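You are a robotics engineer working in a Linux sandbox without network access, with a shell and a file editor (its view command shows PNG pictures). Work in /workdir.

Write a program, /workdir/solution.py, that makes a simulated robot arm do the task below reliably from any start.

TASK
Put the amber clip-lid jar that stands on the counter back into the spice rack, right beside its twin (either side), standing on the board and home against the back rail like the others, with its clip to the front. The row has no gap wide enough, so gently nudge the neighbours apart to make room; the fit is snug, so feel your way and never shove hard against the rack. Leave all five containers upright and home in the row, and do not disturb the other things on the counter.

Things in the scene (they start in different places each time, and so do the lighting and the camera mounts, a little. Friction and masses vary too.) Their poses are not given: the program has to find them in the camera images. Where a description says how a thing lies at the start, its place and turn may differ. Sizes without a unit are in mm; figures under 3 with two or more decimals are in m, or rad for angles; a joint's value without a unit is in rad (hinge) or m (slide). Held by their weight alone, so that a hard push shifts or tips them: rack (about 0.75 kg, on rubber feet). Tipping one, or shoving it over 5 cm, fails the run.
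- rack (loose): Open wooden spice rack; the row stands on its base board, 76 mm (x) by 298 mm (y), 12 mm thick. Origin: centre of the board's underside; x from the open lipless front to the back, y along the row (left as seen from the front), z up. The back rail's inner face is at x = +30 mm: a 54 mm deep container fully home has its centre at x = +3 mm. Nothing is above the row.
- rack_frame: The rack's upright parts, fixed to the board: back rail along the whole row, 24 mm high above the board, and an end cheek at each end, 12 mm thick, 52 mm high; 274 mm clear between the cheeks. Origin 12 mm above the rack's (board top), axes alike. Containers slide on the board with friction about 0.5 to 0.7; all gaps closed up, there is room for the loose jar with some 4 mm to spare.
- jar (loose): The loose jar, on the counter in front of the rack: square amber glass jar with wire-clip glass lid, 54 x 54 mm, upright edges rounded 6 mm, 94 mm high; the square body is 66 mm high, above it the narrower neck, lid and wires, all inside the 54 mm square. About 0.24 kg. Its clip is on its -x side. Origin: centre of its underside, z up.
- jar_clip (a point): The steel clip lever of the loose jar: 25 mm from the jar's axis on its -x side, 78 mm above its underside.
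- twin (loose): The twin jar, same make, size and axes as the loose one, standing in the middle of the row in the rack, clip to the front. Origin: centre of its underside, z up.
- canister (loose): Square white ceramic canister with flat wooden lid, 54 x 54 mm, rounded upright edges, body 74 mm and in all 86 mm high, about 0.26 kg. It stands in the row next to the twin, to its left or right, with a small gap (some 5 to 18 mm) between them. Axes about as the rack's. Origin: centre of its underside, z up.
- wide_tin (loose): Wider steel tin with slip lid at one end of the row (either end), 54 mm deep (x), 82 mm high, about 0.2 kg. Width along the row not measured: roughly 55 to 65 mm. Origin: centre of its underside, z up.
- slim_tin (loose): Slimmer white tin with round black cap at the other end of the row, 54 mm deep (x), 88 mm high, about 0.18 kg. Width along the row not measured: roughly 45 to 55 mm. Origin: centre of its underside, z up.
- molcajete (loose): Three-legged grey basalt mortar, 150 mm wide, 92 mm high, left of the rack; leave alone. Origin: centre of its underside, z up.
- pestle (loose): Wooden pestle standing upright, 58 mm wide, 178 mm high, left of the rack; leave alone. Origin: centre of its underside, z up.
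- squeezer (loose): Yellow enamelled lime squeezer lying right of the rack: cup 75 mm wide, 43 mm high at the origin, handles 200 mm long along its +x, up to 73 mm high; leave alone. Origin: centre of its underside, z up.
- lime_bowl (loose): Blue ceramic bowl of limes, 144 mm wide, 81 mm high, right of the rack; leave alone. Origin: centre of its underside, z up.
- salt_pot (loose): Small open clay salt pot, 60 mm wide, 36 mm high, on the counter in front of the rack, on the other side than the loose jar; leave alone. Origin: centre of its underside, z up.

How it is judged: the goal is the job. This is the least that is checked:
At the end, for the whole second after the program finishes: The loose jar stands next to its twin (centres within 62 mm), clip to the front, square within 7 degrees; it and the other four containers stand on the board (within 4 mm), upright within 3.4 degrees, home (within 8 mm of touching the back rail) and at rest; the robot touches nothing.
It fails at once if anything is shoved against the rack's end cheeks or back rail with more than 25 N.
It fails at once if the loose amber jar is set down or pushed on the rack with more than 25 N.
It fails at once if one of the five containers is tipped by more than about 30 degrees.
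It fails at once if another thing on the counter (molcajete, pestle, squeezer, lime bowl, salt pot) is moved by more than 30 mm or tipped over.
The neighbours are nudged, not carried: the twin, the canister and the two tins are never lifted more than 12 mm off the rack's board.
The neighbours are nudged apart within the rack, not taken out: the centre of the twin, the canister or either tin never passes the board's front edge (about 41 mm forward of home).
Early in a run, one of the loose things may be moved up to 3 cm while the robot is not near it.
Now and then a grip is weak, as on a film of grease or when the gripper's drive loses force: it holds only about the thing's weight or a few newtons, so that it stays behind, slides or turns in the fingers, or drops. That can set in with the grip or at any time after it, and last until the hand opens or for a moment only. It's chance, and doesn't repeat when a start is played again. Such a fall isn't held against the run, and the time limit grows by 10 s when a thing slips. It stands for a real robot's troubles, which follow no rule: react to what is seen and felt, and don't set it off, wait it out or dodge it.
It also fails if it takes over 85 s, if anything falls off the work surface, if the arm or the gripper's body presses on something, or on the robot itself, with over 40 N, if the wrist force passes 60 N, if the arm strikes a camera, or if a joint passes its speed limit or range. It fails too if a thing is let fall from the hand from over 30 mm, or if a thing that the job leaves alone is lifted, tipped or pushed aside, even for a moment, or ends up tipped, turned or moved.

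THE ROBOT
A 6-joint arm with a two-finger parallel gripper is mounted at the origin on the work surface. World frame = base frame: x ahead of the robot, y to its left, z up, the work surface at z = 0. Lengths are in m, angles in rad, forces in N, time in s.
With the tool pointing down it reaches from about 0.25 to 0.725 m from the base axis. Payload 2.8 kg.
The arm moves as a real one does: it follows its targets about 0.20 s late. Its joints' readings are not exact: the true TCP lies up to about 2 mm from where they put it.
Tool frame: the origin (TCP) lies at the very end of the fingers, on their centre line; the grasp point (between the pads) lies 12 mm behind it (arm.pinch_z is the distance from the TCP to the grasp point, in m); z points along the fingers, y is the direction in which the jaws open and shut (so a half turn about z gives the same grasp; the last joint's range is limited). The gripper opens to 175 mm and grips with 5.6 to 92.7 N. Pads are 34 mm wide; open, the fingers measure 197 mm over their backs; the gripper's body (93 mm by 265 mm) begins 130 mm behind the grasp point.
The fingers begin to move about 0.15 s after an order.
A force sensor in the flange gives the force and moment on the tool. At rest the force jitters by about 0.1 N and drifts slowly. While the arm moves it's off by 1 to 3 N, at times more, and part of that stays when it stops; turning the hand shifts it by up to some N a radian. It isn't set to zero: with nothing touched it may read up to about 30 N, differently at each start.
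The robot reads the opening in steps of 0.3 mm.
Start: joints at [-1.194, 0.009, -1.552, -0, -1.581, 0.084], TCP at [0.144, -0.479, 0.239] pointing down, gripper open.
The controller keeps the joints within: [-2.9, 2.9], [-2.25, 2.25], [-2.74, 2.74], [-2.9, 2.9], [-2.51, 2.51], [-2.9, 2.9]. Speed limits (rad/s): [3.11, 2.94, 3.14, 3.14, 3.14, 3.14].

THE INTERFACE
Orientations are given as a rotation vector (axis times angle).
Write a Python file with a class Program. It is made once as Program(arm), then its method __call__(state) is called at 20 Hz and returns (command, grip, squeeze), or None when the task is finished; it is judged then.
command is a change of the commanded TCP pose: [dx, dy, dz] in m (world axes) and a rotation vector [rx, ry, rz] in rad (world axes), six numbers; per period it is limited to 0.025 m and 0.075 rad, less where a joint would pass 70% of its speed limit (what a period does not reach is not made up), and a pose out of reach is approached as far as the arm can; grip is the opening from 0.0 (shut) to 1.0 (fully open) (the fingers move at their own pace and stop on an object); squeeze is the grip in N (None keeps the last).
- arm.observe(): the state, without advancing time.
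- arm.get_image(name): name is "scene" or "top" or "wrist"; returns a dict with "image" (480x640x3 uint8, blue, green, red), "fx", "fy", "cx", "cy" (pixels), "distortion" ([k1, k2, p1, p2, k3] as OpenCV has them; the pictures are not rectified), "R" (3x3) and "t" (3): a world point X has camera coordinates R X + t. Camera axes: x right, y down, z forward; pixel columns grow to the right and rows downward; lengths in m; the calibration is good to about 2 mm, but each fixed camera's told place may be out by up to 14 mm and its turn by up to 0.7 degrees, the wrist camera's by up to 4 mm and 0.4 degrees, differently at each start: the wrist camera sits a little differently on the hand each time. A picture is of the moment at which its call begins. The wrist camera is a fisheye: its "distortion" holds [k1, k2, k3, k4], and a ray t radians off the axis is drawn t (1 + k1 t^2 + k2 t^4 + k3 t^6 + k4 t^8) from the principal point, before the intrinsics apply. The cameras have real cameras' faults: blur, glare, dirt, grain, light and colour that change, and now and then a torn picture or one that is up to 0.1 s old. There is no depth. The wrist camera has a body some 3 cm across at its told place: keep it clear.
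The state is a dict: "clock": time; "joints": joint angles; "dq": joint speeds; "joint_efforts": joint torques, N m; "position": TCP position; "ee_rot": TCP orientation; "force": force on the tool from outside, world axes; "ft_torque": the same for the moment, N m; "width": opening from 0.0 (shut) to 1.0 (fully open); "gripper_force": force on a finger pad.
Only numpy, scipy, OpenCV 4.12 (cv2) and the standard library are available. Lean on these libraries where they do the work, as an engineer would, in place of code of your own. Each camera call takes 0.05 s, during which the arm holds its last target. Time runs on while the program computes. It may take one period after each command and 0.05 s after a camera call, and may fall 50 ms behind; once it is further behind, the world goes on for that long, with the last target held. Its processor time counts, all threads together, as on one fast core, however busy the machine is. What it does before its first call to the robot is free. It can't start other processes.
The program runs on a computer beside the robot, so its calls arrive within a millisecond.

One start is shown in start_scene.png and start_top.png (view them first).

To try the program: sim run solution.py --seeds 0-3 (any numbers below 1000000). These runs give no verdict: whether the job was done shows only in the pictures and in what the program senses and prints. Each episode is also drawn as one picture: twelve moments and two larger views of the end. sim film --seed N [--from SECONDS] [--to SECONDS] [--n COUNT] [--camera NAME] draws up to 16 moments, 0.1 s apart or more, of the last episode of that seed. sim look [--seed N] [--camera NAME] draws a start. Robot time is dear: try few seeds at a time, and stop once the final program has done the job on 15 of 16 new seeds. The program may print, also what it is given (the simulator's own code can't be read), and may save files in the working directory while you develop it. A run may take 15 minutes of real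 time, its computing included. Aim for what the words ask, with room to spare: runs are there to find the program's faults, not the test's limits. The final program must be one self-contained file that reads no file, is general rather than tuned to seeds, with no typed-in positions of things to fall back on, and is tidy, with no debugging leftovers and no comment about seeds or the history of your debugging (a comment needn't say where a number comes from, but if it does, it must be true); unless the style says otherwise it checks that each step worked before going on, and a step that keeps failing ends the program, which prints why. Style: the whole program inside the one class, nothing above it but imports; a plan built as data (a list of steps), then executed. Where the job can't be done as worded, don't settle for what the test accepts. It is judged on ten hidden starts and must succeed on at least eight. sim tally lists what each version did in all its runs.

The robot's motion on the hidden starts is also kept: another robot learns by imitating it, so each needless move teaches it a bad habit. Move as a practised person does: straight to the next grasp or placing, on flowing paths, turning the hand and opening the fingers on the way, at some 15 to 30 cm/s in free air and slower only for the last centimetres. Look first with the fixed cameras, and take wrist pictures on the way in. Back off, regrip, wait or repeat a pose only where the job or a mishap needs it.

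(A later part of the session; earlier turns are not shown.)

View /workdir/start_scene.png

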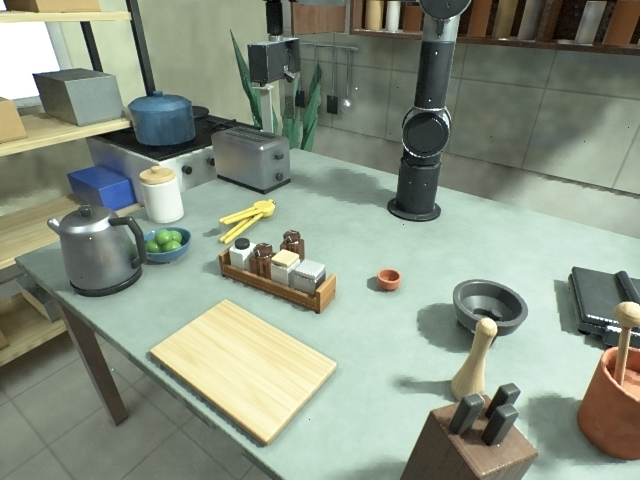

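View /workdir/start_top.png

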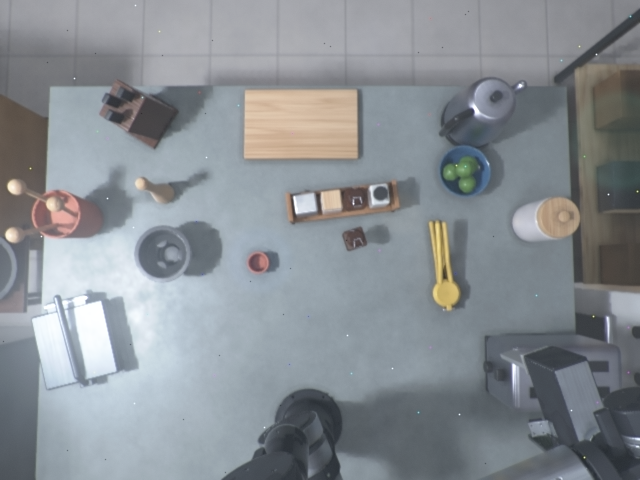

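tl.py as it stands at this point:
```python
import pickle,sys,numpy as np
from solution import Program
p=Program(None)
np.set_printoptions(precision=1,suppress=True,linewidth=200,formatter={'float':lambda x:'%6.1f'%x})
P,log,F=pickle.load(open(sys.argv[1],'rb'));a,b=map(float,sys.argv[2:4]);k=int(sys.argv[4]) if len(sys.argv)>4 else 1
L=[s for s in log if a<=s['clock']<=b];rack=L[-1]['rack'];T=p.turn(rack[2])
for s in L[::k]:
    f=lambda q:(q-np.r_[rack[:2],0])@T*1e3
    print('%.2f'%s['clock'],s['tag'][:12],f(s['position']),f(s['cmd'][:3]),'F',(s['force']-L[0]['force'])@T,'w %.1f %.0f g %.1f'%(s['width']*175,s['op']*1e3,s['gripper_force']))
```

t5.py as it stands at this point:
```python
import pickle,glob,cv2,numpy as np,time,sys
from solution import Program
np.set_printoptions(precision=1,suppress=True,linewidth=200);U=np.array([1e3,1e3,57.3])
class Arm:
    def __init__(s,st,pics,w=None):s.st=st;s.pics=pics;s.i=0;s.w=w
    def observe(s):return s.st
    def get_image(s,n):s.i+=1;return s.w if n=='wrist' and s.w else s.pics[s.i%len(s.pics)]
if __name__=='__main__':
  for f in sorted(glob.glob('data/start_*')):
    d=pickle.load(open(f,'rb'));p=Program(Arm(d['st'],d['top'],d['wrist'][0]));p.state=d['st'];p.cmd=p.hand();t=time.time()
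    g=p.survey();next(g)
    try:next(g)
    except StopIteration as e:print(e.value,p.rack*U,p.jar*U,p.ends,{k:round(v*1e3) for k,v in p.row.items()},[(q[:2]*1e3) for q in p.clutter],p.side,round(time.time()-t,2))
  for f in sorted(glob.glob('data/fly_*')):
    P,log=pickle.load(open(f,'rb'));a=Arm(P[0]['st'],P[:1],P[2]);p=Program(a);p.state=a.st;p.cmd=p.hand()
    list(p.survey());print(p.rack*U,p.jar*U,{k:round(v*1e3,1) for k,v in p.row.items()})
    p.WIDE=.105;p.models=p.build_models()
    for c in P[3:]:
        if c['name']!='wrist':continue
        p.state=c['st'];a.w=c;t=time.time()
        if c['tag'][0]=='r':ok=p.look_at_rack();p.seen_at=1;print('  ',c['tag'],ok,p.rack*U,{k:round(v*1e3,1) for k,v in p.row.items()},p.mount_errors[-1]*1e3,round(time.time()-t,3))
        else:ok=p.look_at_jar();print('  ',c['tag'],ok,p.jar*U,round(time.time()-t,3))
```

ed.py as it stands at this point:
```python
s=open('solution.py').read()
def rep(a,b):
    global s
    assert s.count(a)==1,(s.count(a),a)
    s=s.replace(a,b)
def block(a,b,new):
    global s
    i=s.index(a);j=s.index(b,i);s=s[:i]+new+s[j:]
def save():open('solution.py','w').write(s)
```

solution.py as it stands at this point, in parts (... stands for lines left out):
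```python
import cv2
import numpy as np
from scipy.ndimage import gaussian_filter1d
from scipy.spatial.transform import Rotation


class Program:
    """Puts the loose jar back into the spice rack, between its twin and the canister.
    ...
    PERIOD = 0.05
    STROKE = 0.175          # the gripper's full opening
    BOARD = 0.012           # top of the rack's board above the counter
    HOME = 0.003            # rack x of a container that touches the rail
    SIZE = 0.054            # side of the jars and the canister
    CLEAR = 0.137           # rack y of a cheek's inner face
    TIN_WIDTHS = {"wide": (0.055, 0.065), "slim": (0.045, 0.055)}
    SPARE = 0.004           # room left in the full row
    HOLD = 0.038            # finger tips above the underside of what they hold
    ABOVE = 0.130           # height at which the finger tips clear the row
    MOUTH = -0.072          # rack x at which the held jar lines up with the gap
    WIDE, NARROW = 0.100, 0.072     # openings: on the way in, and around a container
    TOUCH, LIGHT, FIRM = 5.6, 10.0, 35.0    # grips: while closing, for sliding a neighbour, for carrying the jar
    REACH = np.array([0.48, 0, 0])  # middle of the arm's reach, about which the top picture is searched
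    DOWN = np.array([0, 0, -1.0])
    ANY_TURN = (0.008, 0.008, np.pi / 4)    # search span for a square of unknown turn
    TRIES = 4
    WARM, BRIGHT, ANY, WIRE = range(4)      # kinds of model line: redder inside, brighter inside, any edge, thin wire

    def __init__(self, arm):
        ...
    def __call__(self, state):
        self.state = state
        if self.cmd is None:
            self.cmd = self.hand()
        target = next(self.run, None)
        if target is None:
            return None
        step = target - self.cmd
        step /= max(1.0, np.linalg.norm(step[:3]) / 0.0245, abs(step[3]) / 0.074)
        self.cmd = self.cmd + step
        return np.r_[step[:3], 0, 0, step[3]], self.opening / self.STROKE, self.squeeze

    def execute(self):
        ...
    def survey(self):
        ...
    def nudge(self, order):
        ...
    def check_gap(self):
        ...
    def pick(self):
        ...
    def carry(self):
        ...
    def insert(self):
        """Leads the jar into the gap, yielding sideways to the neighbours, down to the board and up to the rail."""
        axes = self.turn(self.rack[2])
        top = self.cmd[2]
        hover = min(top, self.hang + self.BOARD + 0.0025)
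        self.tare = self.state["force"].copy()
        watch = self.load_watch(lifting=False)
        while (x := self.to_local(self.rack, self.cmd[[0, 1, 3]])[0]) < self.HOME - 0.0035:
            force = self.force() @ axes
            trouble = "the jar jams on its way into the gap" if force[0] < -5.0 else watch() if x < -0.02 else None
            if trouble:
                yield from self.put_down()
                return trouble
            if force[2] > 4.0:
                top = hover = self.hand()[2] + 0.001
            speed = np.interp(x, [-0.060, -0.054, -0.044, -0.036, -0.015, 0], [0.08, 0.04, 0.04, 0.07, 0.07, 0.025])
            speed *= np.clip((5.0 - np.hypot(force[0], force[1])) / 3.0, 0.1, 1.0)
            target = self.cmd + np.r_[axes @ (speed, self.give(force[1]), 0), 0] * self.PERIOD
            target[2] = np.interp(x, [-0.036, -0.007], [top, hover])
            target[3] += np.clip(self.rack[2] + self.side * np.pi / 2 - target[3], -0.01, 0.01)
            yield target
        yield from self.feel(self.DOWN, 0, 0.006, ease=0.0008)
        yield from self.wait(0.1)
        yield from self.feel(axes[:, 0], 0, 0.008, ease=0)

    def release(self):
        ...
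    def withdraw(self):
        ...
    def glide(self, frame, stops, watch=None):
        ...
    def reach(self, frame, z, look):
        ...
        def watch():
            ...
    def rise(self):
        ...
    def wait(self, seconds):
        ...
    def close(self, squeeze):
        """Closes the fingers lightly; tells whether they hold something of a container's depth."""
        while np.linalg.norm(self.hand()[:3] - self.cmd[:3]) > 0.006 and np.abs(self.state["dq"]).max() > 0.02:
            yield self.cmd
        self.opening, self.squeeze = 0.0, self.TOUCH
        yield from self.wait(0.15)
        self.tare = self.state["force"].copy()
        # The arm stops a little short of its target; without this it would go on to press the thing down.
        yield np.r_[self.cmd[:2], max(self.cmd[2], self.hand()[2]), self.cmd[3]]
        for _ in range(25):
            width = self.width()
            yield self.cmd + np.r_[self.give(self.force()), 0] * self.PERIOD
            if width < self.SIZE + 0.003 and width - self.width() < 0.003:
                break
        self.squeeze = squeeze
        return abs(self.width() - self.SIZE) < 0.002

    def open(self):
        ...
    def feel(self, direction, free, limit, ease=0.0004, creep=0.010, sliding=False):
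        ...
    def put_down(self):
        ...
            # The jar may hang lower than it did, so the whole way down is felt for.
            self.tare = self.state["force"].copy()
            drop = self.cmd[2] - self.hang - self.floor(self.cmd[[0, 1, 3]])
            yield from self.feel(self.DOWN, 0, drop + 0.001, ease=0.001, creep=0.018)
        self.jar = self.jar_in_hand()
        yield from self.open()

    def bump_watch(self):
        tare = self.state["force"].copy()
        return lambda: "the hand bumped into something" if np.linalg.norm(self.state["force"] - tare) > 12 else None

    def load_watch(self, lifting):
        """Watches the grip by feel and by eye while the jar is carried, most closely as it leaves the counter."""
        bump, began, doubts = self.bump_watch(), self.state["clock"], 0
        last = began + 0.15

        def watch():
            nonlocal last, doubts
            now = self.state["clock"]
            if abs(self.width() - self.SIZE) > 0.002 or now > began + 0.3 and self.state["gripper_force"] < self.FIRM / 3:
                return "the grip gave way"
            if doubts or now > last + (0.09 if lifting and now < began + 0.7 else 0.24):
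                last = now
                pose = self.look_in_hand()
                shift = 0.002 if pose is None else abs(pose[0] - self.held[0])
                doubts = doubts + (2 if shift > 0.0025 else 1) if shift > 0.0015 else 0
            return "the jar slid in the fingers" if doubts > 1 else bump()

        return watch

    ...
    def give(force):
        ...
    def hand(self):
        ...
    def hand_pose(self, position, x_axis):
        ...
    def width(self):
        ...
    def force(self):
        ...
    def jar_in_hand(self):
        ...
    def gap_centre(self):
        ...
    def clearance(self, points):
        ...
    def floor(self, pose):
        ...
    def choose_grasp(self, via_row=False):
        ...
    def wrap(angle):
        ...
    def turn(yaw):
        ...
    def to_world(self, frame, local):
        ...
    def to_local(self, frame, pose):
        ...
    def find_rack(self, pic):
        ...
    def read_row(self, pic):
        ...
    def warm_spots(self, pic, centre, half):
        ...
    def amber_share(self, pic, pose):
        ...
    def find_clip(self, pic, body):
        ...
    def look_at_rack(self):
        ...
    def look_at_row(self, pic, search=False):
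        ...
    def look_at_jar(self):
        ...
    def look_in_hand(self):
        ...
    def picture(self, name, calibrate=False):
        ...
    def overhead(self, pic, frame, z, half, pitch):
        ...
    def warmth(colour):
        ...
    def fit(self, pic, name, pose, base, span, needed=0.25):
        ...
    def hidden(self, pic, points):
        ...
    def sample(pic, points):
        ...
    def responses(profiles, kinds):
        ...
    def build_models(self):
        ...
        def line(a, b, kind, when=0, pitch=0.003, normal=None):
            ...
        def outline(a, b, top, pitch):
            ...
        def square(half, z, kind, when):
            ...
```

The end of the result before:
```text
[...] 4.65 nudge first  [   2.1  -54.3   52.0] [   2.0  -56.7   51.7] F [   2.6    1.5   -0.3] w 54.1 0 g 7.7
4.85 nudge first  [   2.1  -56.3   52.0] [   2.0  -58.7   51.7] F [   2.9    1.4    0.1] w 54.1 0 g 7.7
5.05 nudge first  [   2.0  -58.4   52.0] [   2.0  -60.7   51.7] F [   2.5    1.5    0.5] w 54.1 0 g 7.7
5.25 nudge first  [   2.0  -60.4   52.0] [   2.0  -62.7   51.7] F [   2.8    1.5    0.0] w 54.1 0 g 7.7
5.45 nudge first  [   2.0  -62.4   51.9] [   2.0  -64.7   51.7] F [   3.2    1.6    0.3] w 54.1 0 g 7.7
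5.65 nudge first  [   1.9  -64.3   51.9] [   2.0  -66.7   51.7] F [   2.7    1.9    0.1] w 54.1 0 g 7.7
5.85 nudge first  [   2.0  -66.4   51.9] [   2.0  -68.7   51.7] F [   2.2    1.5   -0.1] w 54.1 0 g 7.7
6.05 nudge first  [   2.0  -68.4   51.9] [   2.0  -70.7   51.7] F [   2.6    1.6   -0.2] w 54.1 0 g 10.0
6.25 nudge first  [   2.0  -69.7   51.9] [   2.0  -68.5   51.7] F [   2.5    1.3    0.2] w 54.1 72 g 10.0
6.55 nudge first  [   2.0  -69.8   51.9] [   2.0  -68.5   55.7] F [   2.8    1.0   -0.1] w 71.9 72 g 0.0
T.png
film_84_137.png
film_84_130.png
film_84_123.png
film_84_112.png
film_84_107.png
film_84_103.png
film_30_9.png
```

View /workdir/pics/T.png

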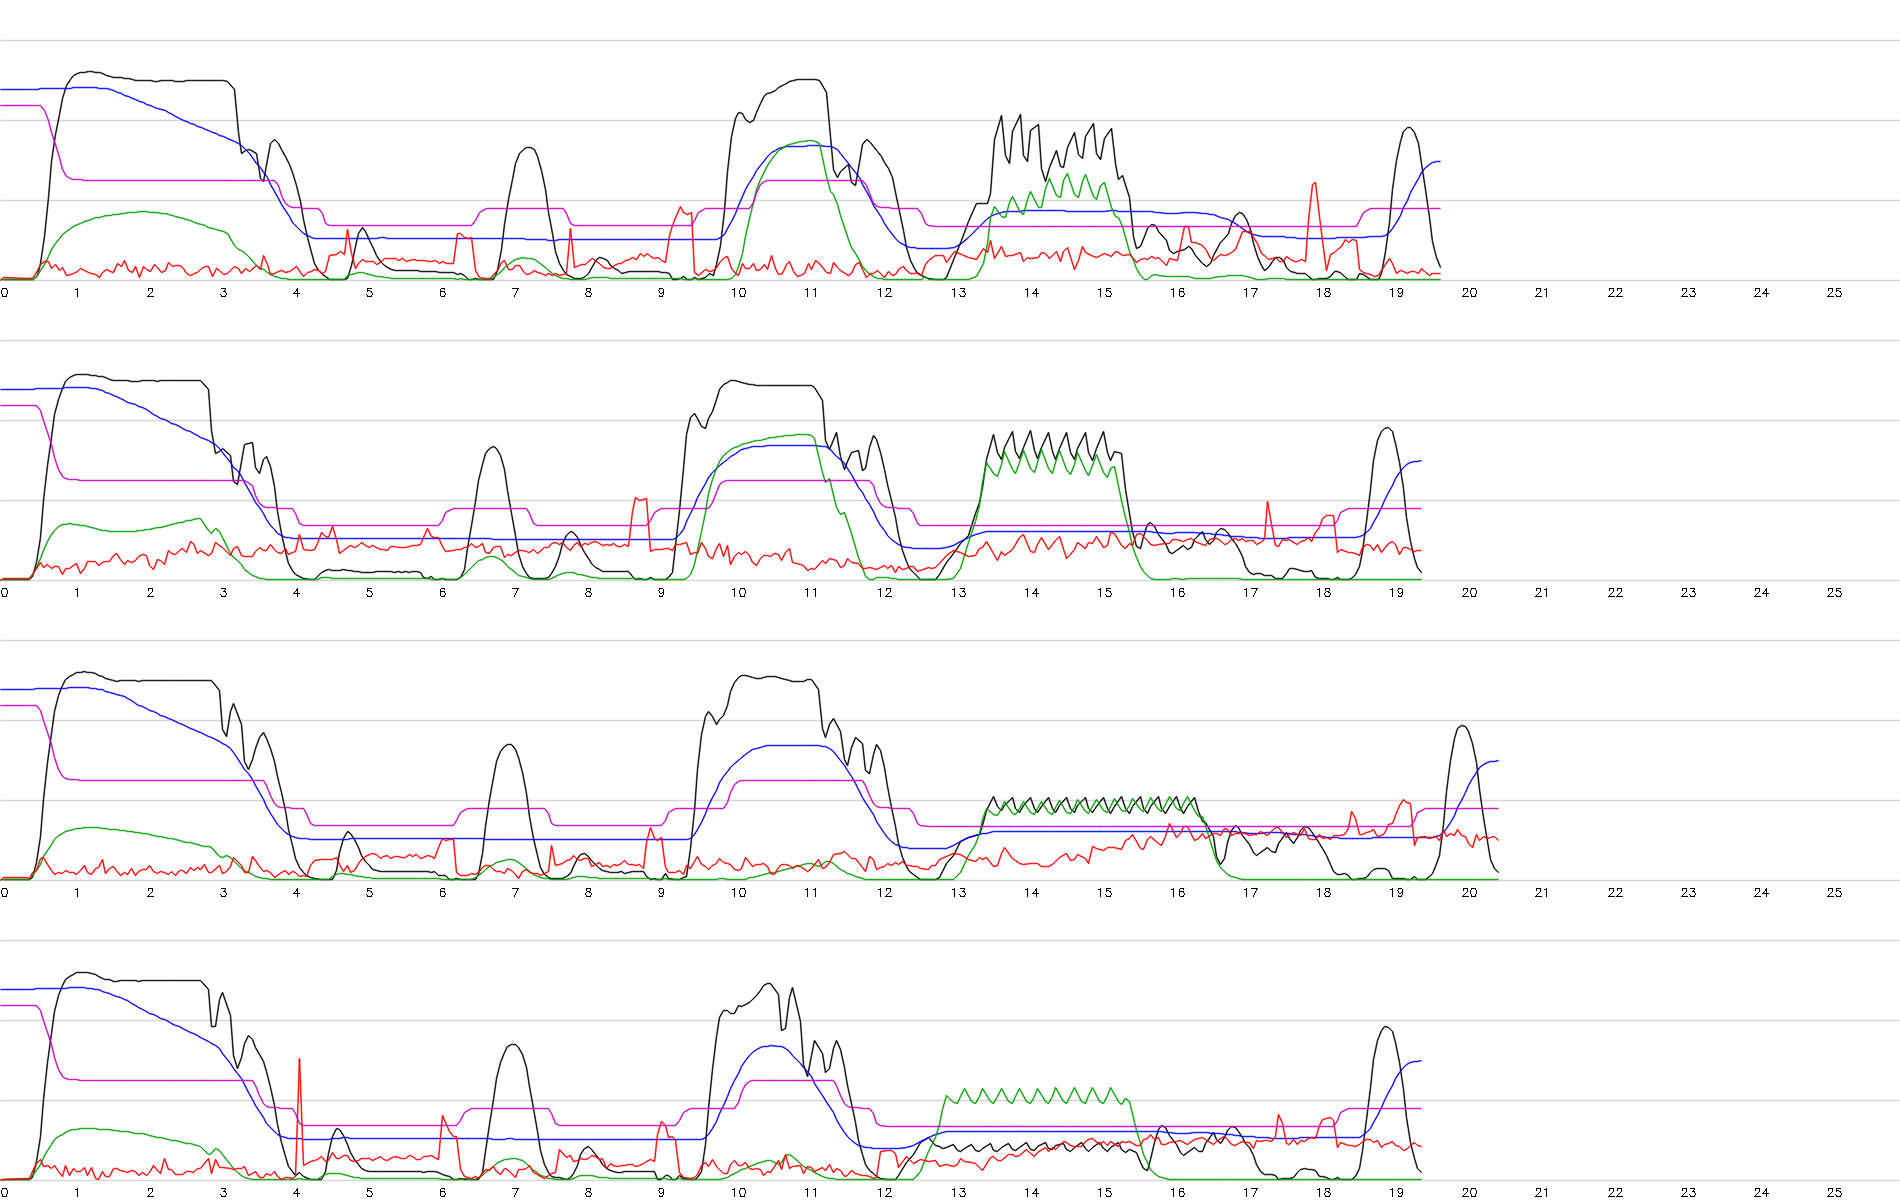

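```bash
cd /workdir; python3 tl.py data/run_220376385.pkl 15.3 18.7; cat > fin.py <<'E'
import pickle,sys,numpy as np,cv2
from t5 import Arm
import solution,t6
A=[]
for f in sys.argv[1:]:
    P,log,F=pickle.load(open(f,'rb'));r=log[-1]['rack'];row=[]
    c=[c for c in P if c['tag']=='end' and c['name']=='scene'][0];x=np.array(c['R'])@np.r_[r[:2],.05]+c['t'];u,v=int(x[0]/x[2]*c['fx']+c['cx']),int(x[1]/x[2]*c['fy']+c['cy'])
    a=cv2.resize(c['image'][v-55:v+55,u-75:u+75],(450,330),interpolation=cv2.INTER_CUBIC)
    c=[c for c in P if c['tag']=='end' and c['name']=='wrist'][0]
    b=cv2.resize(c['image'][165:297,290:360],(175,330),interpolation=cv2.INTER_CUBIC)
    cv2.putText(a,f[-8:-4],(2,14),0,.5,(0,0,255),2);A.append(np.hstack([a,b]))
t6.sheet(A,3)
E
python3 fin.py data/run_*
```

View /workdir/pics/T.png

```text
15.31 carry jar [ -85.5  -33.7   86.2] [ -72.1   -9.2   83.3] F [   0.0    0.0    0.0] w 53.8 0 g 35.0
15.36 carry jar [ -82.1  -28.1   86.2] [ -72.0   -9.1   83.3] F [   0.0    0.7    0.2] w 53.8 0 g 35.0
15.46 insert jar [ -76.3  -19.7   85.9] [ -68.0   -9.1   83.3] F [   1.0    1.4    0.1] w 53.8 0 g 35.0
15.51 insert jar [ -74.8  -17.4   85.6] [ -64.0   -9.1   83.3] F [   0.2    1.3    0.5] w 53.8 0 g 35.0
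15.56 insert jar [ -73.5  -15.9   85.4] [ -60.0   -9.1   83.3] F [  -0.2    1.2    1.0] w 53.8 0 g 35.0
15.61 insert jar [ -71.9  -14.7   85.3] [ -56.0   -9.1   83.3] F [  -0.7    0.7    0.8] w 53.8 0 g 35.0
15.66 insert jar [ -69.6  -13.1   85.3] [ -53.4   -9.1   83.3] F [  -0.9    0.6    0.8] w 53.8 0 g 35.0
15.71 insert jar [ -66.7  -12.0   85.2] [ -51.4   -9.1   83.3] F [   0.1    0.4    0.8] w 53.8 0 g 35.0
15.76 insert jar [ -63.2  -11.3   85.0] [ -49.4   -9.1   83.3] F [   0.1    0.9    0.2] w 53.8 0 g 35.0
15.81 insert jar [ -59.9  -11.1   84.6] [ -47.4   -9.1   83.3] F [   0.6    1.4    0.5] w 53.8 0 g 35.0
15.86 insert jar [ -56.9  -11.2   84.2] [ -45.4   -9.1   83.3] F [   0.7    0.6    0.5] w 53.8 0 g 35.0
15.96 insert jar [ -52.0  -11.6   83.6] [ -43.4   -9.1   83.3] F [   0.8    1.1    1.5] w 53.8 0 g 35.0
16.01 insert jar [ -50.2  -11.7   83.5] [ -41.3   -9.1   83.3] F [   0.7    0.6    0.6] w 53.8 0 g 35.0
16.06 insert jar [ -48.5  -11.8   83.5] [ -38.8   -9.1   83.3] F [   0.4    0.3    0.7] w 53.8 0 g 35.0
16.11 insert jar [ -46.8  -11.8   83.6] [ -35.8   -9.1   83.3] F [  -0.2    0.6    0.9] w 53.8 0 g 35.0
16.21 insert jar [ -43.1  -10.9   83.8] [ -35.4   -8.7   83.1] F [  -2.7    6.7    0.9] w 53.8 0 g 35.0
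16.26 insert jar [ -41.1  -10.5   83.8] [ -35.1   -8.3   82.7] F [  -2.0    6.9    0.6] w 53.8 0 g 35.0
16.31 insert jar [ -39.1  -10.3   83.9] [ -33.6   -8.1   82.4] F [   0.3    5.1    0.7] w 53.8 0 g 35.0
16.36 insert jar [ -37.6  -10.2   83.8] [ -32.0   -7.9   80.8] F [   0.3    5.0    0.5] w 53.8 0 g 35.0
16.46 insert jar [ -35.6  -10.2   83.3] [ -30.0   -7.7   79.2] F [  -0.5    4.3    0.4] w 53.8 0 g 35.0
16.51 insert jar [ -34.8  -10.1   83.0] [ -27.6   -7.6   77.2] F [  -0.5    4.0    1.1] w 53.8 0 g 35.0
16.56 insert jar [ -33.9  -10.1   82.4] [ -24.1   -7.6   74.8] F [  -0.1    3.0    1.4] w 53.8 0 g 35.0
16.61 insert jar [ -32.6  -10.0   81.6] [ -20.6   -7.6   71.2] F [  -0.5    2.6    1.4] w 53.8 0 g 35.0
16.71 insert jar [ -28.9   -9.9   78.7] [ -17.1   -7.6   67.7] F [   0.7    3.3    0.9] w 53.8 0 g 35.0
16.76 insert jar [ -26.9   -9.9   77.1] [ -14.0   -7.5   64.1] F [  -0.1    3.4    1.2] w 53.8 0 g 35.0
16.81 insert jar [ -24.6   -9.9   75.2] [ -11.3   -7.5   60.9] F [  -0.7    3.4    1.2] w 53.8 0 g 35.0
16.86 insert jar [ -22.0   -9.8   72.9] [  -8.8   -7.4   58.2] F [  -0.2    3.6    0.8] w 53.8 0 g 35.0
16.91 insert jar [ -19.1   -9.7   70.1] [  -7.1   -7.3   55.6] F [  -0.2    4.2    1.1] w 53.8 0 g 35.0
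16.96 insert jar [ -16.2   -9.7   67.1] [  -6.7   -7.0   53.9] F [  -0.6    5.6    1.0] w 53.8 0 g 35.0
17.01 insert jar [ -13.5   -9.6   63.9] [  -6.5   -6.6   53.8] F [  -0.9    6.7    1.1] w 53.8 0 g 35.0
17.06 insert jar [ -11.2   -9.6   60.9] [  -6.3   -6.2   53.8] F [  -0.4    6.8    1.1] w 53.8 0 g 35.0
17.11 insert jar [  -9.5   -9.6   58.3] [  -6.0   -5.9   53.8] F [   0.5    6.7    0.9] w 53.8 0 g 35.0
17.16 insert jar [  -8.4   -9.5   56.3] [  -5.6   -5.6   53.8] F [   0.7    5.7    0.7] w 53.8 0 g 35.0
17.21 insert jar [  -7.7   -9.5   55.0] [  -4.4   -5.4   53.8] F [   0.4    4.7    0.4] w 53.8 0 g 35.0
17.26 insert jar [  -7.1   -9.5   54.3] [  -2.6   -5.3   53.8] F [   0.5    3.5    0.8] w 53.8 0 g 35.0
17.31 insert jar [  -6.6   -9.4   54.1] [  -0.9   -5.3   53.8] F [  -0.2    2.5    0.5] w 53.8 0 g 35.0
17.36 insert jar [  -5.8   -9.3   54.1] [   0.4   -5.3   53.8] F [  -0.4    1.6    0.7] w 53.8 0 g 35.0
17.41 insert jar [  -4.7   -9.2   54.2] [   0.4   -5.3   53.3] F [  -0.1    0.5    0.5] w 53.8 0 g 35.0
17.46 insert jar [  -3.3   -9.0   54.3] [   0.4   -5.3   52.8] F [   0.2    1.0    0.4] w 53.8 0 g 35.0
17.51 insert jar [  -1.9   -8.9   54.3] [   0.4   -5.3   52.3] F [   0.2    0.8    0.8] w 53.8 0 g 35.0
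17.56 insert jar [  -0.7   -8.7   54.1] [   0.4   -5.3   51.8] F [   0.6    0.5    1.0] w 53.8 0 g 35.0
17.61 insert jar [   0.0   -8.7   53.7] [   0.4   -5.3   51.3] F [   0.6    0.1    0.4] w 53.8 0 g 35.0
17.66 insert jar [   0.4   -8.7   53.3] [   0.4   -5.3   50.8] F [   0.3    0.6    0.7] w 53.8 0 g 35.0
17.71 insert jar [   0.5   -8.7   52.8] [   0.4   -5.3   50.3] F [   0.2    0.7    0.9] w 53.8 0 g 35.0
17.76 insert jar [   0.7   -8.6   52.5] [   0.4   -5.3   49.8] F [   0.6    0.6    1.0] w 53.8 0 g 35.0
17.81 insert jar [   0.9   -8.5   52.2] [   0.4   -5.3   49.3] F [   0.5    0.2    0.8] w 53.8 0 g 35.0
17.86 insert jar [   1.2   -8.3   51.9] [   0.4   -5.3   48.8] F [   0.6    0.4    1.0] w 53.8 0 g 35.0
17.91 insert jar [   1.3   -8.3   51.7] [   0.4   -5.3   52.5] F [  -0.4   -0.4   10.4] w 53.8 0 g 35.0
17.96 insert jar [   1.3   -8.2   51.7] [   0.4   -5.3   52.5] F [  -0.9   -1.0   14.9] w 53.8 0 g 35.0
18.01 insert jar [   1.3   -8.2   51.7] [   0.4   -5.3   52.5] F [  -1.1   -1.0   15.1] w 53.8 0 g 35.0
18.06 insert jar [   1.4   -8.2   51.7] [   0.9   -5.3   53.1] F [  -0.8   -0.1   10.9] w 53.8 0 g 35.0
18.11 insert jar [   1.5   -8.1   51.8] [   1.4   -5.3   53.3] F [  -0.4    0.1    6.9] w 53.8 0 g 35.0
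18.16 insert jar [   1.5   -8.1   51.8] [   1.9   -5.3   53.3] F [  -0.5    0.2    3.5] w 53.8 0 g 35.0
18.21 insert jar [   1.7   -8.0   51.9] [   2.4   -5.3   53.3] F [  -0.2    0.6    0.0] w 53.8 0 g 35.0
18.26 insert jar [   2.1   -7.9   52.3] [   2.9   -5.3   53.3] F [  -0.5    0.7   -0.2] w 53.8 0 g 35.0
18.31 insert jar [   2.3   -8.0   52.7] [   3.4   -5.3   53.3] F [  -1.9    0.3    0.1] w 53.8 0 g 35.0
18.36 insert jar [   2.3   -8.2   53.1] [   2.3   -5.3   53.3] F [  -2.9    0.9    0.4] w 53.8 0 g 35.0
18.41 release jar [   2.4   -8.3   53.3] [   2.3   -5.3   53.3] F [  -3.6    0.7   -0.0] w 53.8 72 g 35.0
18.46 release jar [   2.4   -8.2   53.3] [   2.3   -5.3   53.3] F [  -4.0    0.7    1.3] w 53.8 72 g 35.0
18.51 release jar [   2.4   -8.3   53.3] [   2.3   -5.3   53.3] F [  -4.4    1.1    1.2] w 53.8 72 g 35.0
18.56 release jar [   2.4   -8.3   53.3] [   2.3   -5.3   53.3] F [  -4.1    0.8    0.8] w 53.8 72 g 35.0
18.61 release jar [   2.8   -8.1   53.5] [   2.3   -5.3   53.3] F [   0.9    0.7    2.2] w 59.5 72 g 0.0
18.66 release jar [   3.0   -8.0   53.7] [   2.3   -5.3   53.6] F [   0.1    0.2    2.9] w 67.1 72 g 0.0
```

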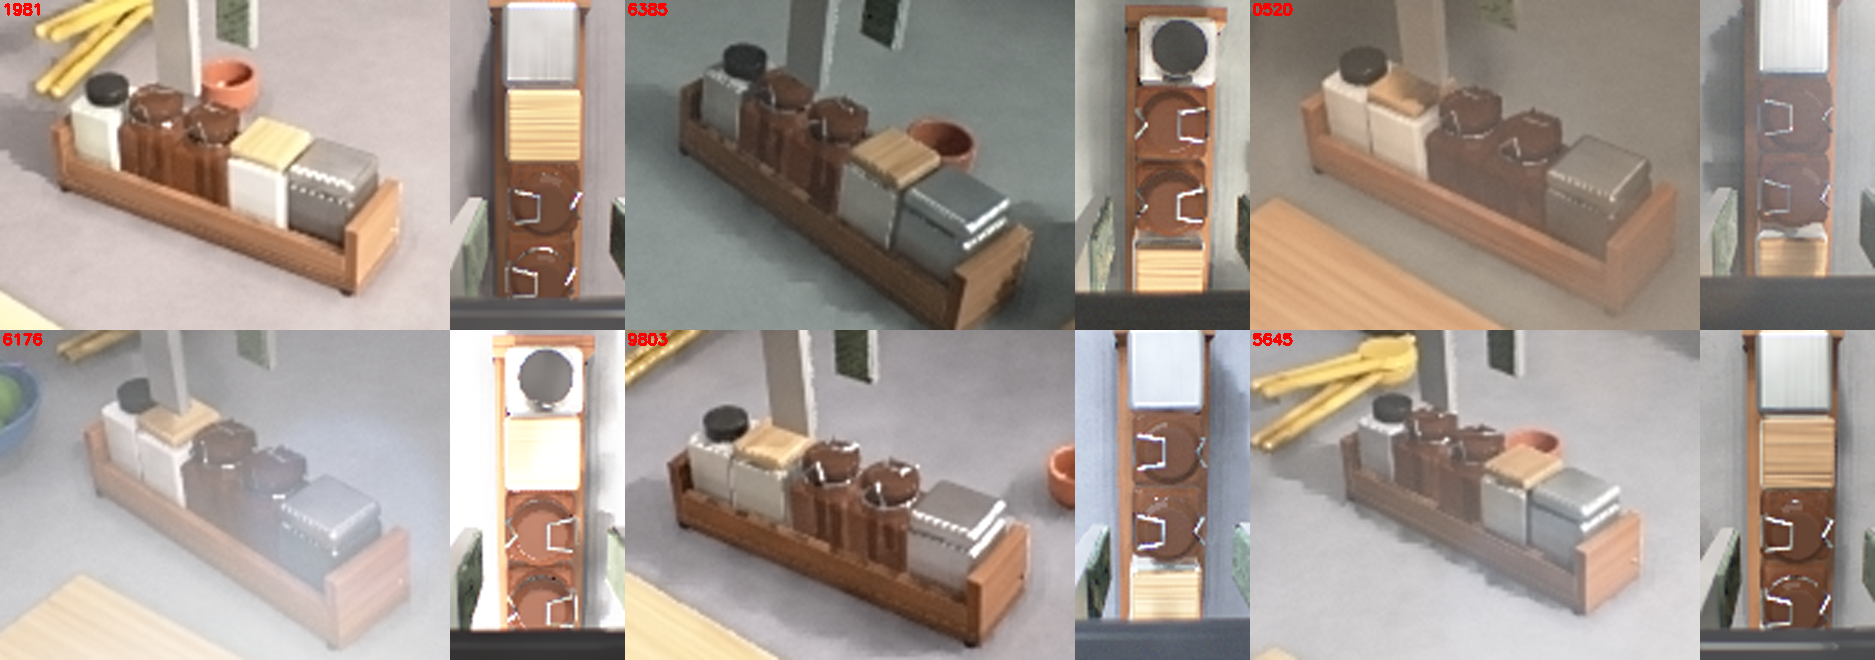

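```bash
cd /workdir; python3 - <<'E'
from ed import *
rep("""        step /= max(1.0, np.linalg.norm(step[:3]) / 0.0245, abs(step[3]) / 0.074)
""","""        # Steps are kept small enough for every joint, as the controller would drop what it cannot reach.
        swing = (self.cmd[0] * step[1] - self.cmd[1] * step[0]) / (self.cmd[:2] @ self.cmd[:2])
        step /= max(1.0, np.linalg.norm(step[:3]) / 0.018, abs(step[3]) / 0.074, abs(step[3] - swing) / 0.095)
""")
block("    def bump_watch","    def load_watch",'''    def bump_watch(self):
        """Watches for a sudden force; the sensor's slow shift as the hand turns is ignored."""
        recent = deque([self.state["force"]], maxlen=8)

        def watch():
            recent.append(self.state["force"])
            return "the hand bumped into something" if np.linalg.norm(recent[-1] - recent[0]) > 12 else None

        return watch

''')
rep("import cv2\n","from collections import deque\n\nimport cv2\n")
rep("""        self.tare = self.state["force"].copy()
        watch = self.load_watch(lifting=False)
""","""        watch, free = self.load_watch(lifting=False), []
""")
rep("""            force = self.force() @ axes
""","""            if len(free) < 5:
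                free.append(self.state["force"])
                self.tare = np.median(free, axis=0)
            force = self.force() @ axes
""")
rep("""            if force[2] > 4.0:""","""            if x >= -0.02:
                self.squeeze = self.LIGHT
            if force[2] > 4.0:""")
rep("0, 0.006, ease=0.0008)","0, 0.006, ease=0.0006, creep=0.007)")
rep("grips: while closing, for sliding a neighbour, for carrying the jar","grips: while closing, for work on the board, for carrying")
save()
E
cat > res.py <<'E'
import pickle,sys,numpy as np
from scipy.spatial.transform import Rotation as R
for f in sys.argv[1:]:
    P,log,F=pickle.load(open(f,'rb'));s=[q for q in log if q['tag']=='release jar'][5];a=R.from_rotvec(s['ee_rot']).apply([1,0,0])
    print(f,np.round((s['position']-s['cmd'][:3])*1e3,1),round(np.degrees(np.arctan2(a[1],a[0])-s['cmd'][3]),2))
E
python3 res.py data/run_*; mv data/run_* old/; python3 mkdev.py
inj(){ cp dev.py inj_$1.py; cat >> inj_$1.py; }
inj lift <<'E'
Dev=Program
class Program(Dev):
    k=0
    def __call__(s,st):
        r=Dev.__call__(s,st)
        if r and s.tag=='carry jar':
            s.k+=1
            if 4<=s.k<=5: return r[0],0.056/0.175,r[2]
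        return r
E
inj mid <<'E'
Dev=Program
class Program(Dev):
    k=0
    def __call__(s,st):
        r=Dev.__call__(s,st)
        if r and s.tag=='carry jar':
            s.k+=1
            if 16<=s.k<=18: return r[0],0.056/0.175,r[2]
        return r
E
inj jam <<'E'
Dev=Program
class Program(Dev):
    k=0
    def gap_centre(s):
        s.k+=1;return Dev.gap_centre(s)+(0.013 if s.k==1 else 0.005)
E
(sim run inj_lift.py --seeds 9; sim run inj_mid.py --seeds 112,7; sim run inj_jam.py --seeds 6) | grep -v drawn | sed 's/| rack.*row/row/'
```

```text
data/run_220371981.pkl [ 0.2 -0.1 -0.4] -0.0
data/run_220376385.pkl [ 0.1 -2.7  0.2] 0.69
data/run_220390520.pkl [ 0.2  0.1 -0.5] 0.01
data/run_220426176.pkl [ 0.2 -0.2 -0.4] 0.0
data/run_220589803.pkl [ 0.2 -0.  -0.5] -0.0
data/run_220715645.pkl [ 0.2  0.  -0.4] 0.0
seed 9: ran (22.45 s)
  peaks (forces smoothed over 0.04 s; joint_speed as a share of its limit): {'wrist_N': 22.34, 'joint_speed': 0.5}
  printed:
      0.05 survey -> None row {'c': 35.9, 't': -29.6} jar [-109.6 -110.5   52.3] held None
         feel [ 0.1 -1.  -0. ] free 19.9 limit 34.9 True 28.0 at [  2.4 -61.1] z-hang 13.3
      6.40 nudge first neighbour -> None row {'c': 35.9, 't': -61.6} jar [-108.2 -111.8   53. ] held None
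         feel [-0.1  1.   0. ] free 8.1 limit 18.1 True 13.3 at [ 1.5 49.5] z-hang 13.0
      9.30 nudge second neighbour -> None row {'c': 50.2, 't': -62.8} jar [-108.2 -111.8   53. ] held None
      9.30 check gap -> None row {'c': 50.2, 't': -62.8} jar [-108.2 -111.8   53. ] held None
      12.00 pick jar -> None row {'c': 50.2, 't': -62.8} jar [ -87.4 -106.3   53. ] held [-0.6  0. ]
        PUT DOWN [0.49, 0.4, 0.42, 0.43]
          |11.85 [467. -56.  40.] [0. 0. 0.] w71.9 g0.0
          |11.90 [467. -56.  40.] [-0.  -0.1  0. ] w66.5 g0.0
          |11.95 [467. -56.  39.] [ 0.1 -0.2 -0.4] w56.3 g0.0
          |12.00 [467. -56.  39.] [-0.2 -0.5  1.8] w54.1 g5.5
          |12.10 [467. -56.  39.] [0.2 0.2 2.5] w53.8 g35.0
          |12.15 [467. -56.  39.] [0.1 0.6 2. ] w53.8 g35.0
          |12.20 [467. -56.  39.] [0.  0.4 2.2] w53.8 g35.0
          |12.25 [467. -56.  39.] [ 1.1 -0.3  1. ] w53.8 g35.0
          |12.35 [465. -56.  40.] [ 0.   0.1 -2.3] w53.8 g35.0
          |12.45 [465. -56.  43.] [-0.1  0.6 -0.4] w55.7 g0.0
         feel [ 0.  0. -1.] free 0.0 limit 6.9 True -2.5 at [ -87.3 -106.3] z-hang 8.3
          |12.70 [466. -56.  48.] [0. 0. 0.] w53.8 g35.0
          |12.75 [466. -56.  48.] [-0.5 -0.2  0.2] w53.8 g35.0
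          |12.80 [466. -56.  48.] [-2.  -0.1 10.4] w53.8 g35.0
          |12.85 [466. -56.  48.] [-1.7 -0.2 10.1] w53.8 g35.0
          |12.90 [466. -56.  48.] [-1.8 -0.1 10.6] w53.8 g35.0
          |12.95 [466. -56.  48.] [-2.4  0.  15.1] w53.8 g35.0
          |13.00 [466. -56.  48.] [-2.9 -0.1 19. ] w53.8 g35.0
          |13.05 [467. -56.  48.] [-3.8  0.2 24.3] w53.8 g35.0
          |13.10 [467. -56.  48.] [-3.4  0.3 24.3] w53.8 g35.0
          |13.15 [467. -56.  48.] [-3.4  0.  23.8] w53.8 g35.0
          |13.20 [467. -56.  48.] [-1.8 -0.5 12.2] w53.8 g35.0
          |13.25 [467. -56.  48.] [ 0.3 -0.5  2.6] w59.5 g0.0
      13.30 carry jar -> the grip gave way row {'c': 50.2, 't': -62.8} jar [ -87.8 -105.9   52.9] held [-0.6  0. ]
    13.3 s, carry jar: the grip gave way
      15.35 pick jar -> None row {'c': 50.2, 't': -62.8} jar [ -87.5 -104.8   52.9] held [-0.6  0. ]
      16.90 carry jar -> None row {'c': 50.2, 't': -62.8} jar [ -87.5 -104.8   52.9] held [-0.6  0. ]
         feel [ 0.  0. -1.] free 0.0 limit 6.0 True 2.1 at [-0.9 -7.1] z-hang 12.3
         feel [1.  0.1 0. ] free 0.0 limit 8.0 True 3.1 at [ 2.8 -7.1] z-hang 13.7
      19.65 insert jar -> None row {'c': 50.2, 't': -62.8} jar [ -87.5 -104.8   52.9] held [-0.6  0. ]
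      19.90 release jar -> None row {'c': 50.2, 't': -62.1} jar [ 2.8 -6.5  0. ] held [-0.6  0. ]
    The jar is home beside its twin.
    data/run_221079110.pkl mount [0.3, 2.1, -1.5] -1 {1: ('canister', 'wide'), -1: ('twin', 'slim')}
1 run
seed 112: ran (24.65 s, 0.05 s of it while the program computed)
  peaks (forces smoothed over 0.04 s; joint_speed as a share of its limit): {'wrist_N': 36.11, 'joint_speed': 0.56}
  printed:
      0.05 survey -> None row {'c': 35.3, 't': -30.2} jar [  44.7 -253.3   85.6] held None
         feel [-0.2 -1.  -0. ] free 22.8 limit 37.8 True 30.6 at [  2.  -61.1] z-hang 13.8
      6.55 nudge first neighbour -> None row {'c': 35.3, 't': -61.5} jar [  51.  -252.1   87. ] held None
         feel [0.2 1.  0. ] free 9.5 limit 19.5 True 15.0 at [ 2.  50.3] z-hang 12.5
      9.55 nudge second neighbour -> None row {'c': 50.0, 't': -63.8} jar [  51.  -252.1   87. ] held None
      9.55 check gap -> None row {'c': 50.0, 't': -63.8} jar [  51.  -252.1   87. ] held None
      12.70 pick jar -> None row {'c': 50.0, 't': -63.8} jar [  50.9 -233.6   85. ] held [-1.  0.]
        PUT DOWN [0.5, 0.5, 0.5, 0.52]
          |13.45 [486. -98.  72.] [0. 0. 0.] w53.8 g35.0
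          |13.50 [484. -97.  76.] [ 3.  -1.5  1.2] w53.8 g35.0
          |13.55 [481. -95.  80.] [ 5.3 -1.8  2.3] w53.8 g35.0
          |13.60 [473. -91.  82.] [ 1.5 -1.8  1.9] w53.8 g35.0
          |13.70 [455. -82.  85.] [-0.9  0.   0.8] w53.8 g35.0
          |13.75 [448. -79.  86.] [-0.1  0.1  1.5] w53.8 g35.0
          |13.80 [442. -75.  86.] [ 3.  -2.1  2. ] w53.8 g35.0
          |13.85 [433. -71.  86.] [ 3.4 -1.4  1.8] w53.8 g35.0
          |13.95 [415. -62.  86.] [0.3 1.1 0.7] w53.8 g35.0
          |14.00 [408. -58.  87.] [ 0.5 -0.7  4.2] w55.4 g0.0
         feel [ 0.  0. -1.] free 0.0 limit 48.5 True -3.1 at [ -41.1 -208.5] z-hang 50.5
          |14.30 [399. -52.  90.] [0. 0. 0.] w41.0 g36.0
          |14.35 [401. -53.  90.] [-0.7 -1.7 -2.6] w41.0 g34.3
          |14.40 [402. -54.  90.] [-1.6 -1.6  0.7] w41.0 g35.7
          |14.45 [403. -54.  90.] [-1.6 -1.1  0.1] w41.0 g35.6
          |14.50 [403. -54.  90.] [-1.8 -1.1  3.1] w41.0 g36.9
          |14.55 [403. -54.  90.] [-2.5 -0.6  7.8] w41.0 g38.8
          |14.60 [403. -54.  90.] [-3.4 -1.1 12.9] w41.0 g41.0
          |14.65 [403. -54.  90.] [-2.6 -0.8  4.5] w41.0 g37.7
          |14.70 [404. -54.  90.] [-0.7 -1.1 -7.3] w40.7 g33.6
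          |14.75 [404. -54.  91.] [-5.8 -6.  14.3] w38.2 g35.4
          |14.80 [405. -54.  92.] [  2.5  -2.9 -11.4] w43.9 g6.0
          |14.85 [405. -55.  92.] [  1.7  -3.8 -20.3] w53.8 g2.2
      14.90 carry jar -> the grip gave way row {'c': 50.0, 't': -63.8} jar [ -42.  -208.    60.5] held [-1.  0.]
    14.9 s, carry jar: the grip gave way
      16.75 pick jar -> None row {'c': 50.0, 't': -63.8} jar [ -36.5 -198.8   58.5] held [-1.2  0. ]
      19.05 carry jar -> None row {'c': 50.0, 't': -63.8} jar [ -36.5 -198.8   58.5] held [-1.2  0. ]
         feel [ 0.  0. -1.] free 0.0 limit 6.0 True 1.9 at [ 0.2 -8.1] z-hang 12.5
         feel [ 1.  -0.2  0. ] free 0.0 limit 8.0 True 3.1 at [ 2.9 -8.9] z-hang 13.9
      21.85 insert jar -> None row {'c': 50.0, 't': -63.8} jar [ -36.5 -198.8   58.5] held [-1.2  0. ]
      22.10 release jar -> None row {'c': 50.0, 't': -62.5} jar [ 2.9 -7.7 -0. ] held [-1.2  0. ]
    The jar is home beside its twin.
    data/run_221365551.pkl mount [0.0, 3.0, 1.5] -1 {1: ('canister', 'wide'), -1: ('twin', 'slim')}
seed 7: ran (23.9 s)
  peaks (forces smoothed over 0.04 s; joint_speed as a share of its limit): {'wrist_N': 17.77, 'joint_speed': 0.25}
  printed:
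      0.05 survey -> None row {'c': -31.8, 't': 33.7} jar [ -86.8 -219.6   22.8] held None
         feel [-0.1 -1.  -0. ] free 20.4 limit 35.4 True 29.4 at [  1.7 -61.6] z-hang 13.5
      6.85 nudge first neighbour -> None row {'c': -62.3, 't': 33.7} jar [ -81.9 -221.5   24.1] held None
         feel [0.1 1.  0. ] free 12.1 limit 22.1 True 16.3 at [ 2.1 50. ] z-hang 12.4
      9.75 nudge second neighbour -> None row {'c': -62.6, 't': 49.7} jar [ -81.9 -221.5   24.1] held None
      9.75 check gap -> None row {'c': -62.6, 't': 49.7} jar [ -81.9 -221.5   24.1] held None
      12.80 pick jar -> None row {'c': -62.6, 't': 49.7} jar [ -96.3 -230.3   22.9] held [0.3 0. ]
        PUT DOWN [0.57, 0.53, 0.53, 0.57]
          |13.55 [532. -93.  56.] [0. 0. 0.] w54.1 g34.9
          |13.60 [532. -86.  57.] [ 0.2 -1.2 -0. ] w54.1 g34.9
          |13.65 [534. -78.  58.] [-0.8 -2.7 -0. ] w54.1 g34.9
          |13.70 [535. -67.  58.] [ 0.3 -0.6  0.1] w54.1 g34.9
          |13.80 [537. -45.  59.] [1.  2.6 0.6] w54.1 g34.9
          |13.85 [539. -36.  59.] [ 0.4  1.6 -0.5] w54.1 g34.9
          |13.90 [540. -28.  60.] [-0.8 -0.8 -0.7] w54.1 g34.9
          |13.95 [541. -18.  61.] [-0.8 -0.1 -0.1] w54.1 g34.9
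          |14.05 [544.   2.  61.] [0.1 1.6 0.3] w54.1 g34.9
          |14.10 [545.  10.  61.] [0.1 1.2 2.3] w55.4 g0.0
         feel [ 0.  0. -1.] free 0.0 limit 23.1 True -0.3 at [ -95.  -107.6] z-hang 22.3
          |14.45 [546.  21.  62.] [0. 0. 0.] w53.8 g34.3
          |14.50 [546.  19.  62.] [-0.2 -0.1  0.8] w53.8 g34.3
          |14.55 [546.  18.  62.] [0.2 0.5 0.9] w53.8 g34.3
          |14.60 [546.  18.  62.] [-0.3  0.6  0.8] w53.8 g34.3
          |14.65 [546.  18.  62.] [-0.2  0.5  1. ] w53.8 g34.3
          |14.70 [546.  18.  62.] [-0.4  0.8  3.1] w53.8 g34.3
          |14.75 [546.  18.  62.] [-1.7  1.1 12. ] w53.8 g34.3
          |14.80 [546.  18.  62.] [-3.   0.4 20. ] w53.8 g34.3
          |14.85 [546.  18.  62.] [-3.   0.2 20.4] w53.8 g34.3
          |14.90 [546.  18.  62.] [-2.8  0.4 20.5] w53.8 g34.3
          |14.95 [546.  18.  62.] [-2.9  0.1 20.1] w53.8 g34.3
          |15.00 [546.  18.  61.] [0.3 0.2 3.3] w59.2 g0.0
      15.05 carry jar -> the grip gave way row {'c': -62.6, 't': 49.7} jar [ -94.9 -108.    10.6] held [0.3 0. ]
    15.1 s, carry jar: the grip gave way
      17.05 pick jar -> None row {'c': -62.6, 't': 49.7} jar [ -94.6 -107.9    8.8] held [0.3 0. ]
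      18.35 carry jar -> None row {'c': -62.6, 't': 49.7} jar [ -94.6 -107.9    8.8] held [0.3 0. ]
         feel [ 0.  0. -1.] free 0.0 limit 6.0 True 2.1 at [-1.  -6.5] z-hang 12.4
         feel [ 1.  -0.1  0. ] free 0.0 limit 8.0 True 2.9 at [ 2.6 -6.4] z-hang 13.6
      21.10 insert jar -> None row {'c': -62.6, 't': 49.7} jar [ -94.6 -107.9    8.8] held [0.3 0. ]
      21.35 release jar -> None row {'c': -62.3, 't': 49.7} jar [ 2.6 -6.7 -0. ] held [0.3 0. ]
    The jar is home beside its twin.
    data/run_221356850.pkl mount [0.6, -0.5, -0.8] -1 {1: ('twin', 'wide'), -1: ('canister', 'slim')}
2 run
seed 6: ran (31.5 s)
  peaks (forces smoothed over 0.04 s; joint_speed as a share of its limit): {'wrist_N': 14.66, 'joint_speed': 0.22}
  printed:
      0.05 survey -> None row {'c': 37.0, 't': -28.5} jar [-180.2  208.8   55.4] held None
         feel [-0.1 -1.  -0. ] free 8.4 limit 23.4 True 14.2 at [  2.3 -48.9] z-hang 13.9
      5.65 nudge first neighbour -> None row {'c': 37.0, 't': -49.4} jar [-182.4  206.8   56. ] held None
         feel [0.1 1.  0. ] free 21.0 limit 31.0 True 26.1 at [ 1.6 63.1] z-hang 12.2
      8.70 nudge second neighbour -> None row {'c': 61.8, 't': -52.4} jar [-182.4  206.8   56. ] held None
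      8.70 check gap -> None row {'c': 61.8, 't': -52.4} jar [-182.4  206.8   56. ] held None
      11.55 pick jar -> None row {'c': 61.8, 't': -52.4} jar [-157.8  208.9   54.3] held [-0.6  0. ]
      13.40 carry jar -> None row {'c': 61.8, 't': -52.4} jar [-157.8  208.9   54.3] held [-0.6  0. ]
        PUT DOWN [0.41, 0.44, 0.44, 0.5]
          |13.45 [550. -76.  60.] [0. 0. 0.] w53.8 g35.0
          |13.50 [551. -78.  60.] [-1.   0.7 -0. ] w53.8 g35.0
          |13.55 [552. -79.  60.] [-1.3  0.9  0.1] w53.8 g35.0
          |13.60 [555. -80.  60.] [-0.9  1.4  0.2] w53.8 g35.0
          |13.65 [558. -80.  60.] [-0.4  0.8  0.2] w53.8 g35.0
          |13.70 [561. -81.  60.] [-0.4  0.8  0.2] w53.8 g35.0
          |13.75 [565. -81.  59.] [0.8 1.  0.9] w53.8 g35.0
          |13.80 [567. -81.  59.] [0.2 0.6 0.8] w53.8 g35.0
          |13.90 [572. -82.  58.] [0.  0.7 0.7] w53.8 g35.0
          |13.95 [572. -82.  58.] [-5.6  0.4  1. ] w53.8 g35.0
         feel [ 0.  0. -1.] free 0.0 limit 19.6 True 18.7 at [-89.9  16.5] z-hang -0.7
          |16.30 [534. -80.  45.] [0. 0. 0.] w53.8 g35.0
          |16.35 [534. -80.  44.] [-0.2  0.6  0.1] w53.8 g35.0
          |16.40 [534. -80.  43.] [0.4 0.2 0.4] w53.8 g35.0
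          |16.45 [534. -80.  42.] [0.3 0.3 0.4] w53.8 g35.0
          |16.50 [534. -80.  41.] [ 0.1  0.6 -0.1] w53.8 g35.0
          |16.55 [534. -80.  40.] [0.5 0.5 0.3] w53.8 g35.0
          |16.60 [534. -80.  39.] [-0.5  0.5  5.7] w53.8 g35.0
          |16.65 [534. -80.  39.] [-0.3  0.   6.7] w53.8 g35.0
          |16.70 [534. -80.  38.] [-0.2  0.3  5.5] w53.8 g35.0
          |16.75 [534. -80.  38.] [-0.   0.2  4.8] w53.8 g35.0
          |16.80 [534. -80.  38.] [-0.2  0.3  4.9] w53.8 g35.0
          |16.85 [534. -80.  38.] [0.8 0.6 2.5] w59.5 g0.0
      16.90 insert jar -> the jar jams on its way into the gap row {'c': 61.8, 't': -52.4} jar [-89.9  17.2   0. ] held [-0.6  0. ]
    16.9 s, insert jar: the jar jams on its way into the gap
         feel [-0.1 -1.  -0. ] free -5.6 limit 9.4 True 0.2 at [  2.5 -49.9] z-hang 12.1
      20.05 nudge first neighbour -> None row {'c': 61.8, 't': -49.9} jar [-93.   15.3   0.8] held [-0.6  0. ]
         feel [0.1 1.  0. ] free -6.8 limit 3.2 True -0.9 at [ 1.9 61. ] z-hang 11.6
      22.00 nudge second neighbour -> None row {'c': 61.8, 't': -51.7} jar [-93.   15.3   0.8] held [-0.6  0. ]
      22.00 check gap -> None row {'c': 61.8, 't': -51.7} jar [-93.   15.3   0.8] held [-0.6  0. ]
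      24.35 pick jar -> None row {'c': 61.8, 't': -51.7} jar [-92.2  15.6   0.8] held [0.3 0. ]
      25.15 carry jar -> None row {'c': 61.8, 't': -51.7} jar [-92.2  15.6   0.8] held [0.3 0. ]
         feel [ 0.  0. -1.] free 0.0 limit 6.0 False 6.0 at [0.7 8.4] z-hang 8.0
         feel [ 1.  -0.1  0. ] free 0.0 limit 8.0 True 2.9 at [3.3 8.3] z-hang 9.3
      28.70 insert jar -> None row {'c': 61.8, 't': -51.7} jar [-92.2  15.6   0.8] held [0.3 0. ]
      28.95 release jar -> None row {'c': 61.8, 't': -49.6} jar [ 3.3  8.  -0. ] held [0.3 0. ]
    The jar is home beside its twin.
    data/run_221756193.pkl mount [1.0, 1.9, 0.0] -1 {1: ('canister', 'slim'), -1: ('twin', 'wide')}
1 run
```

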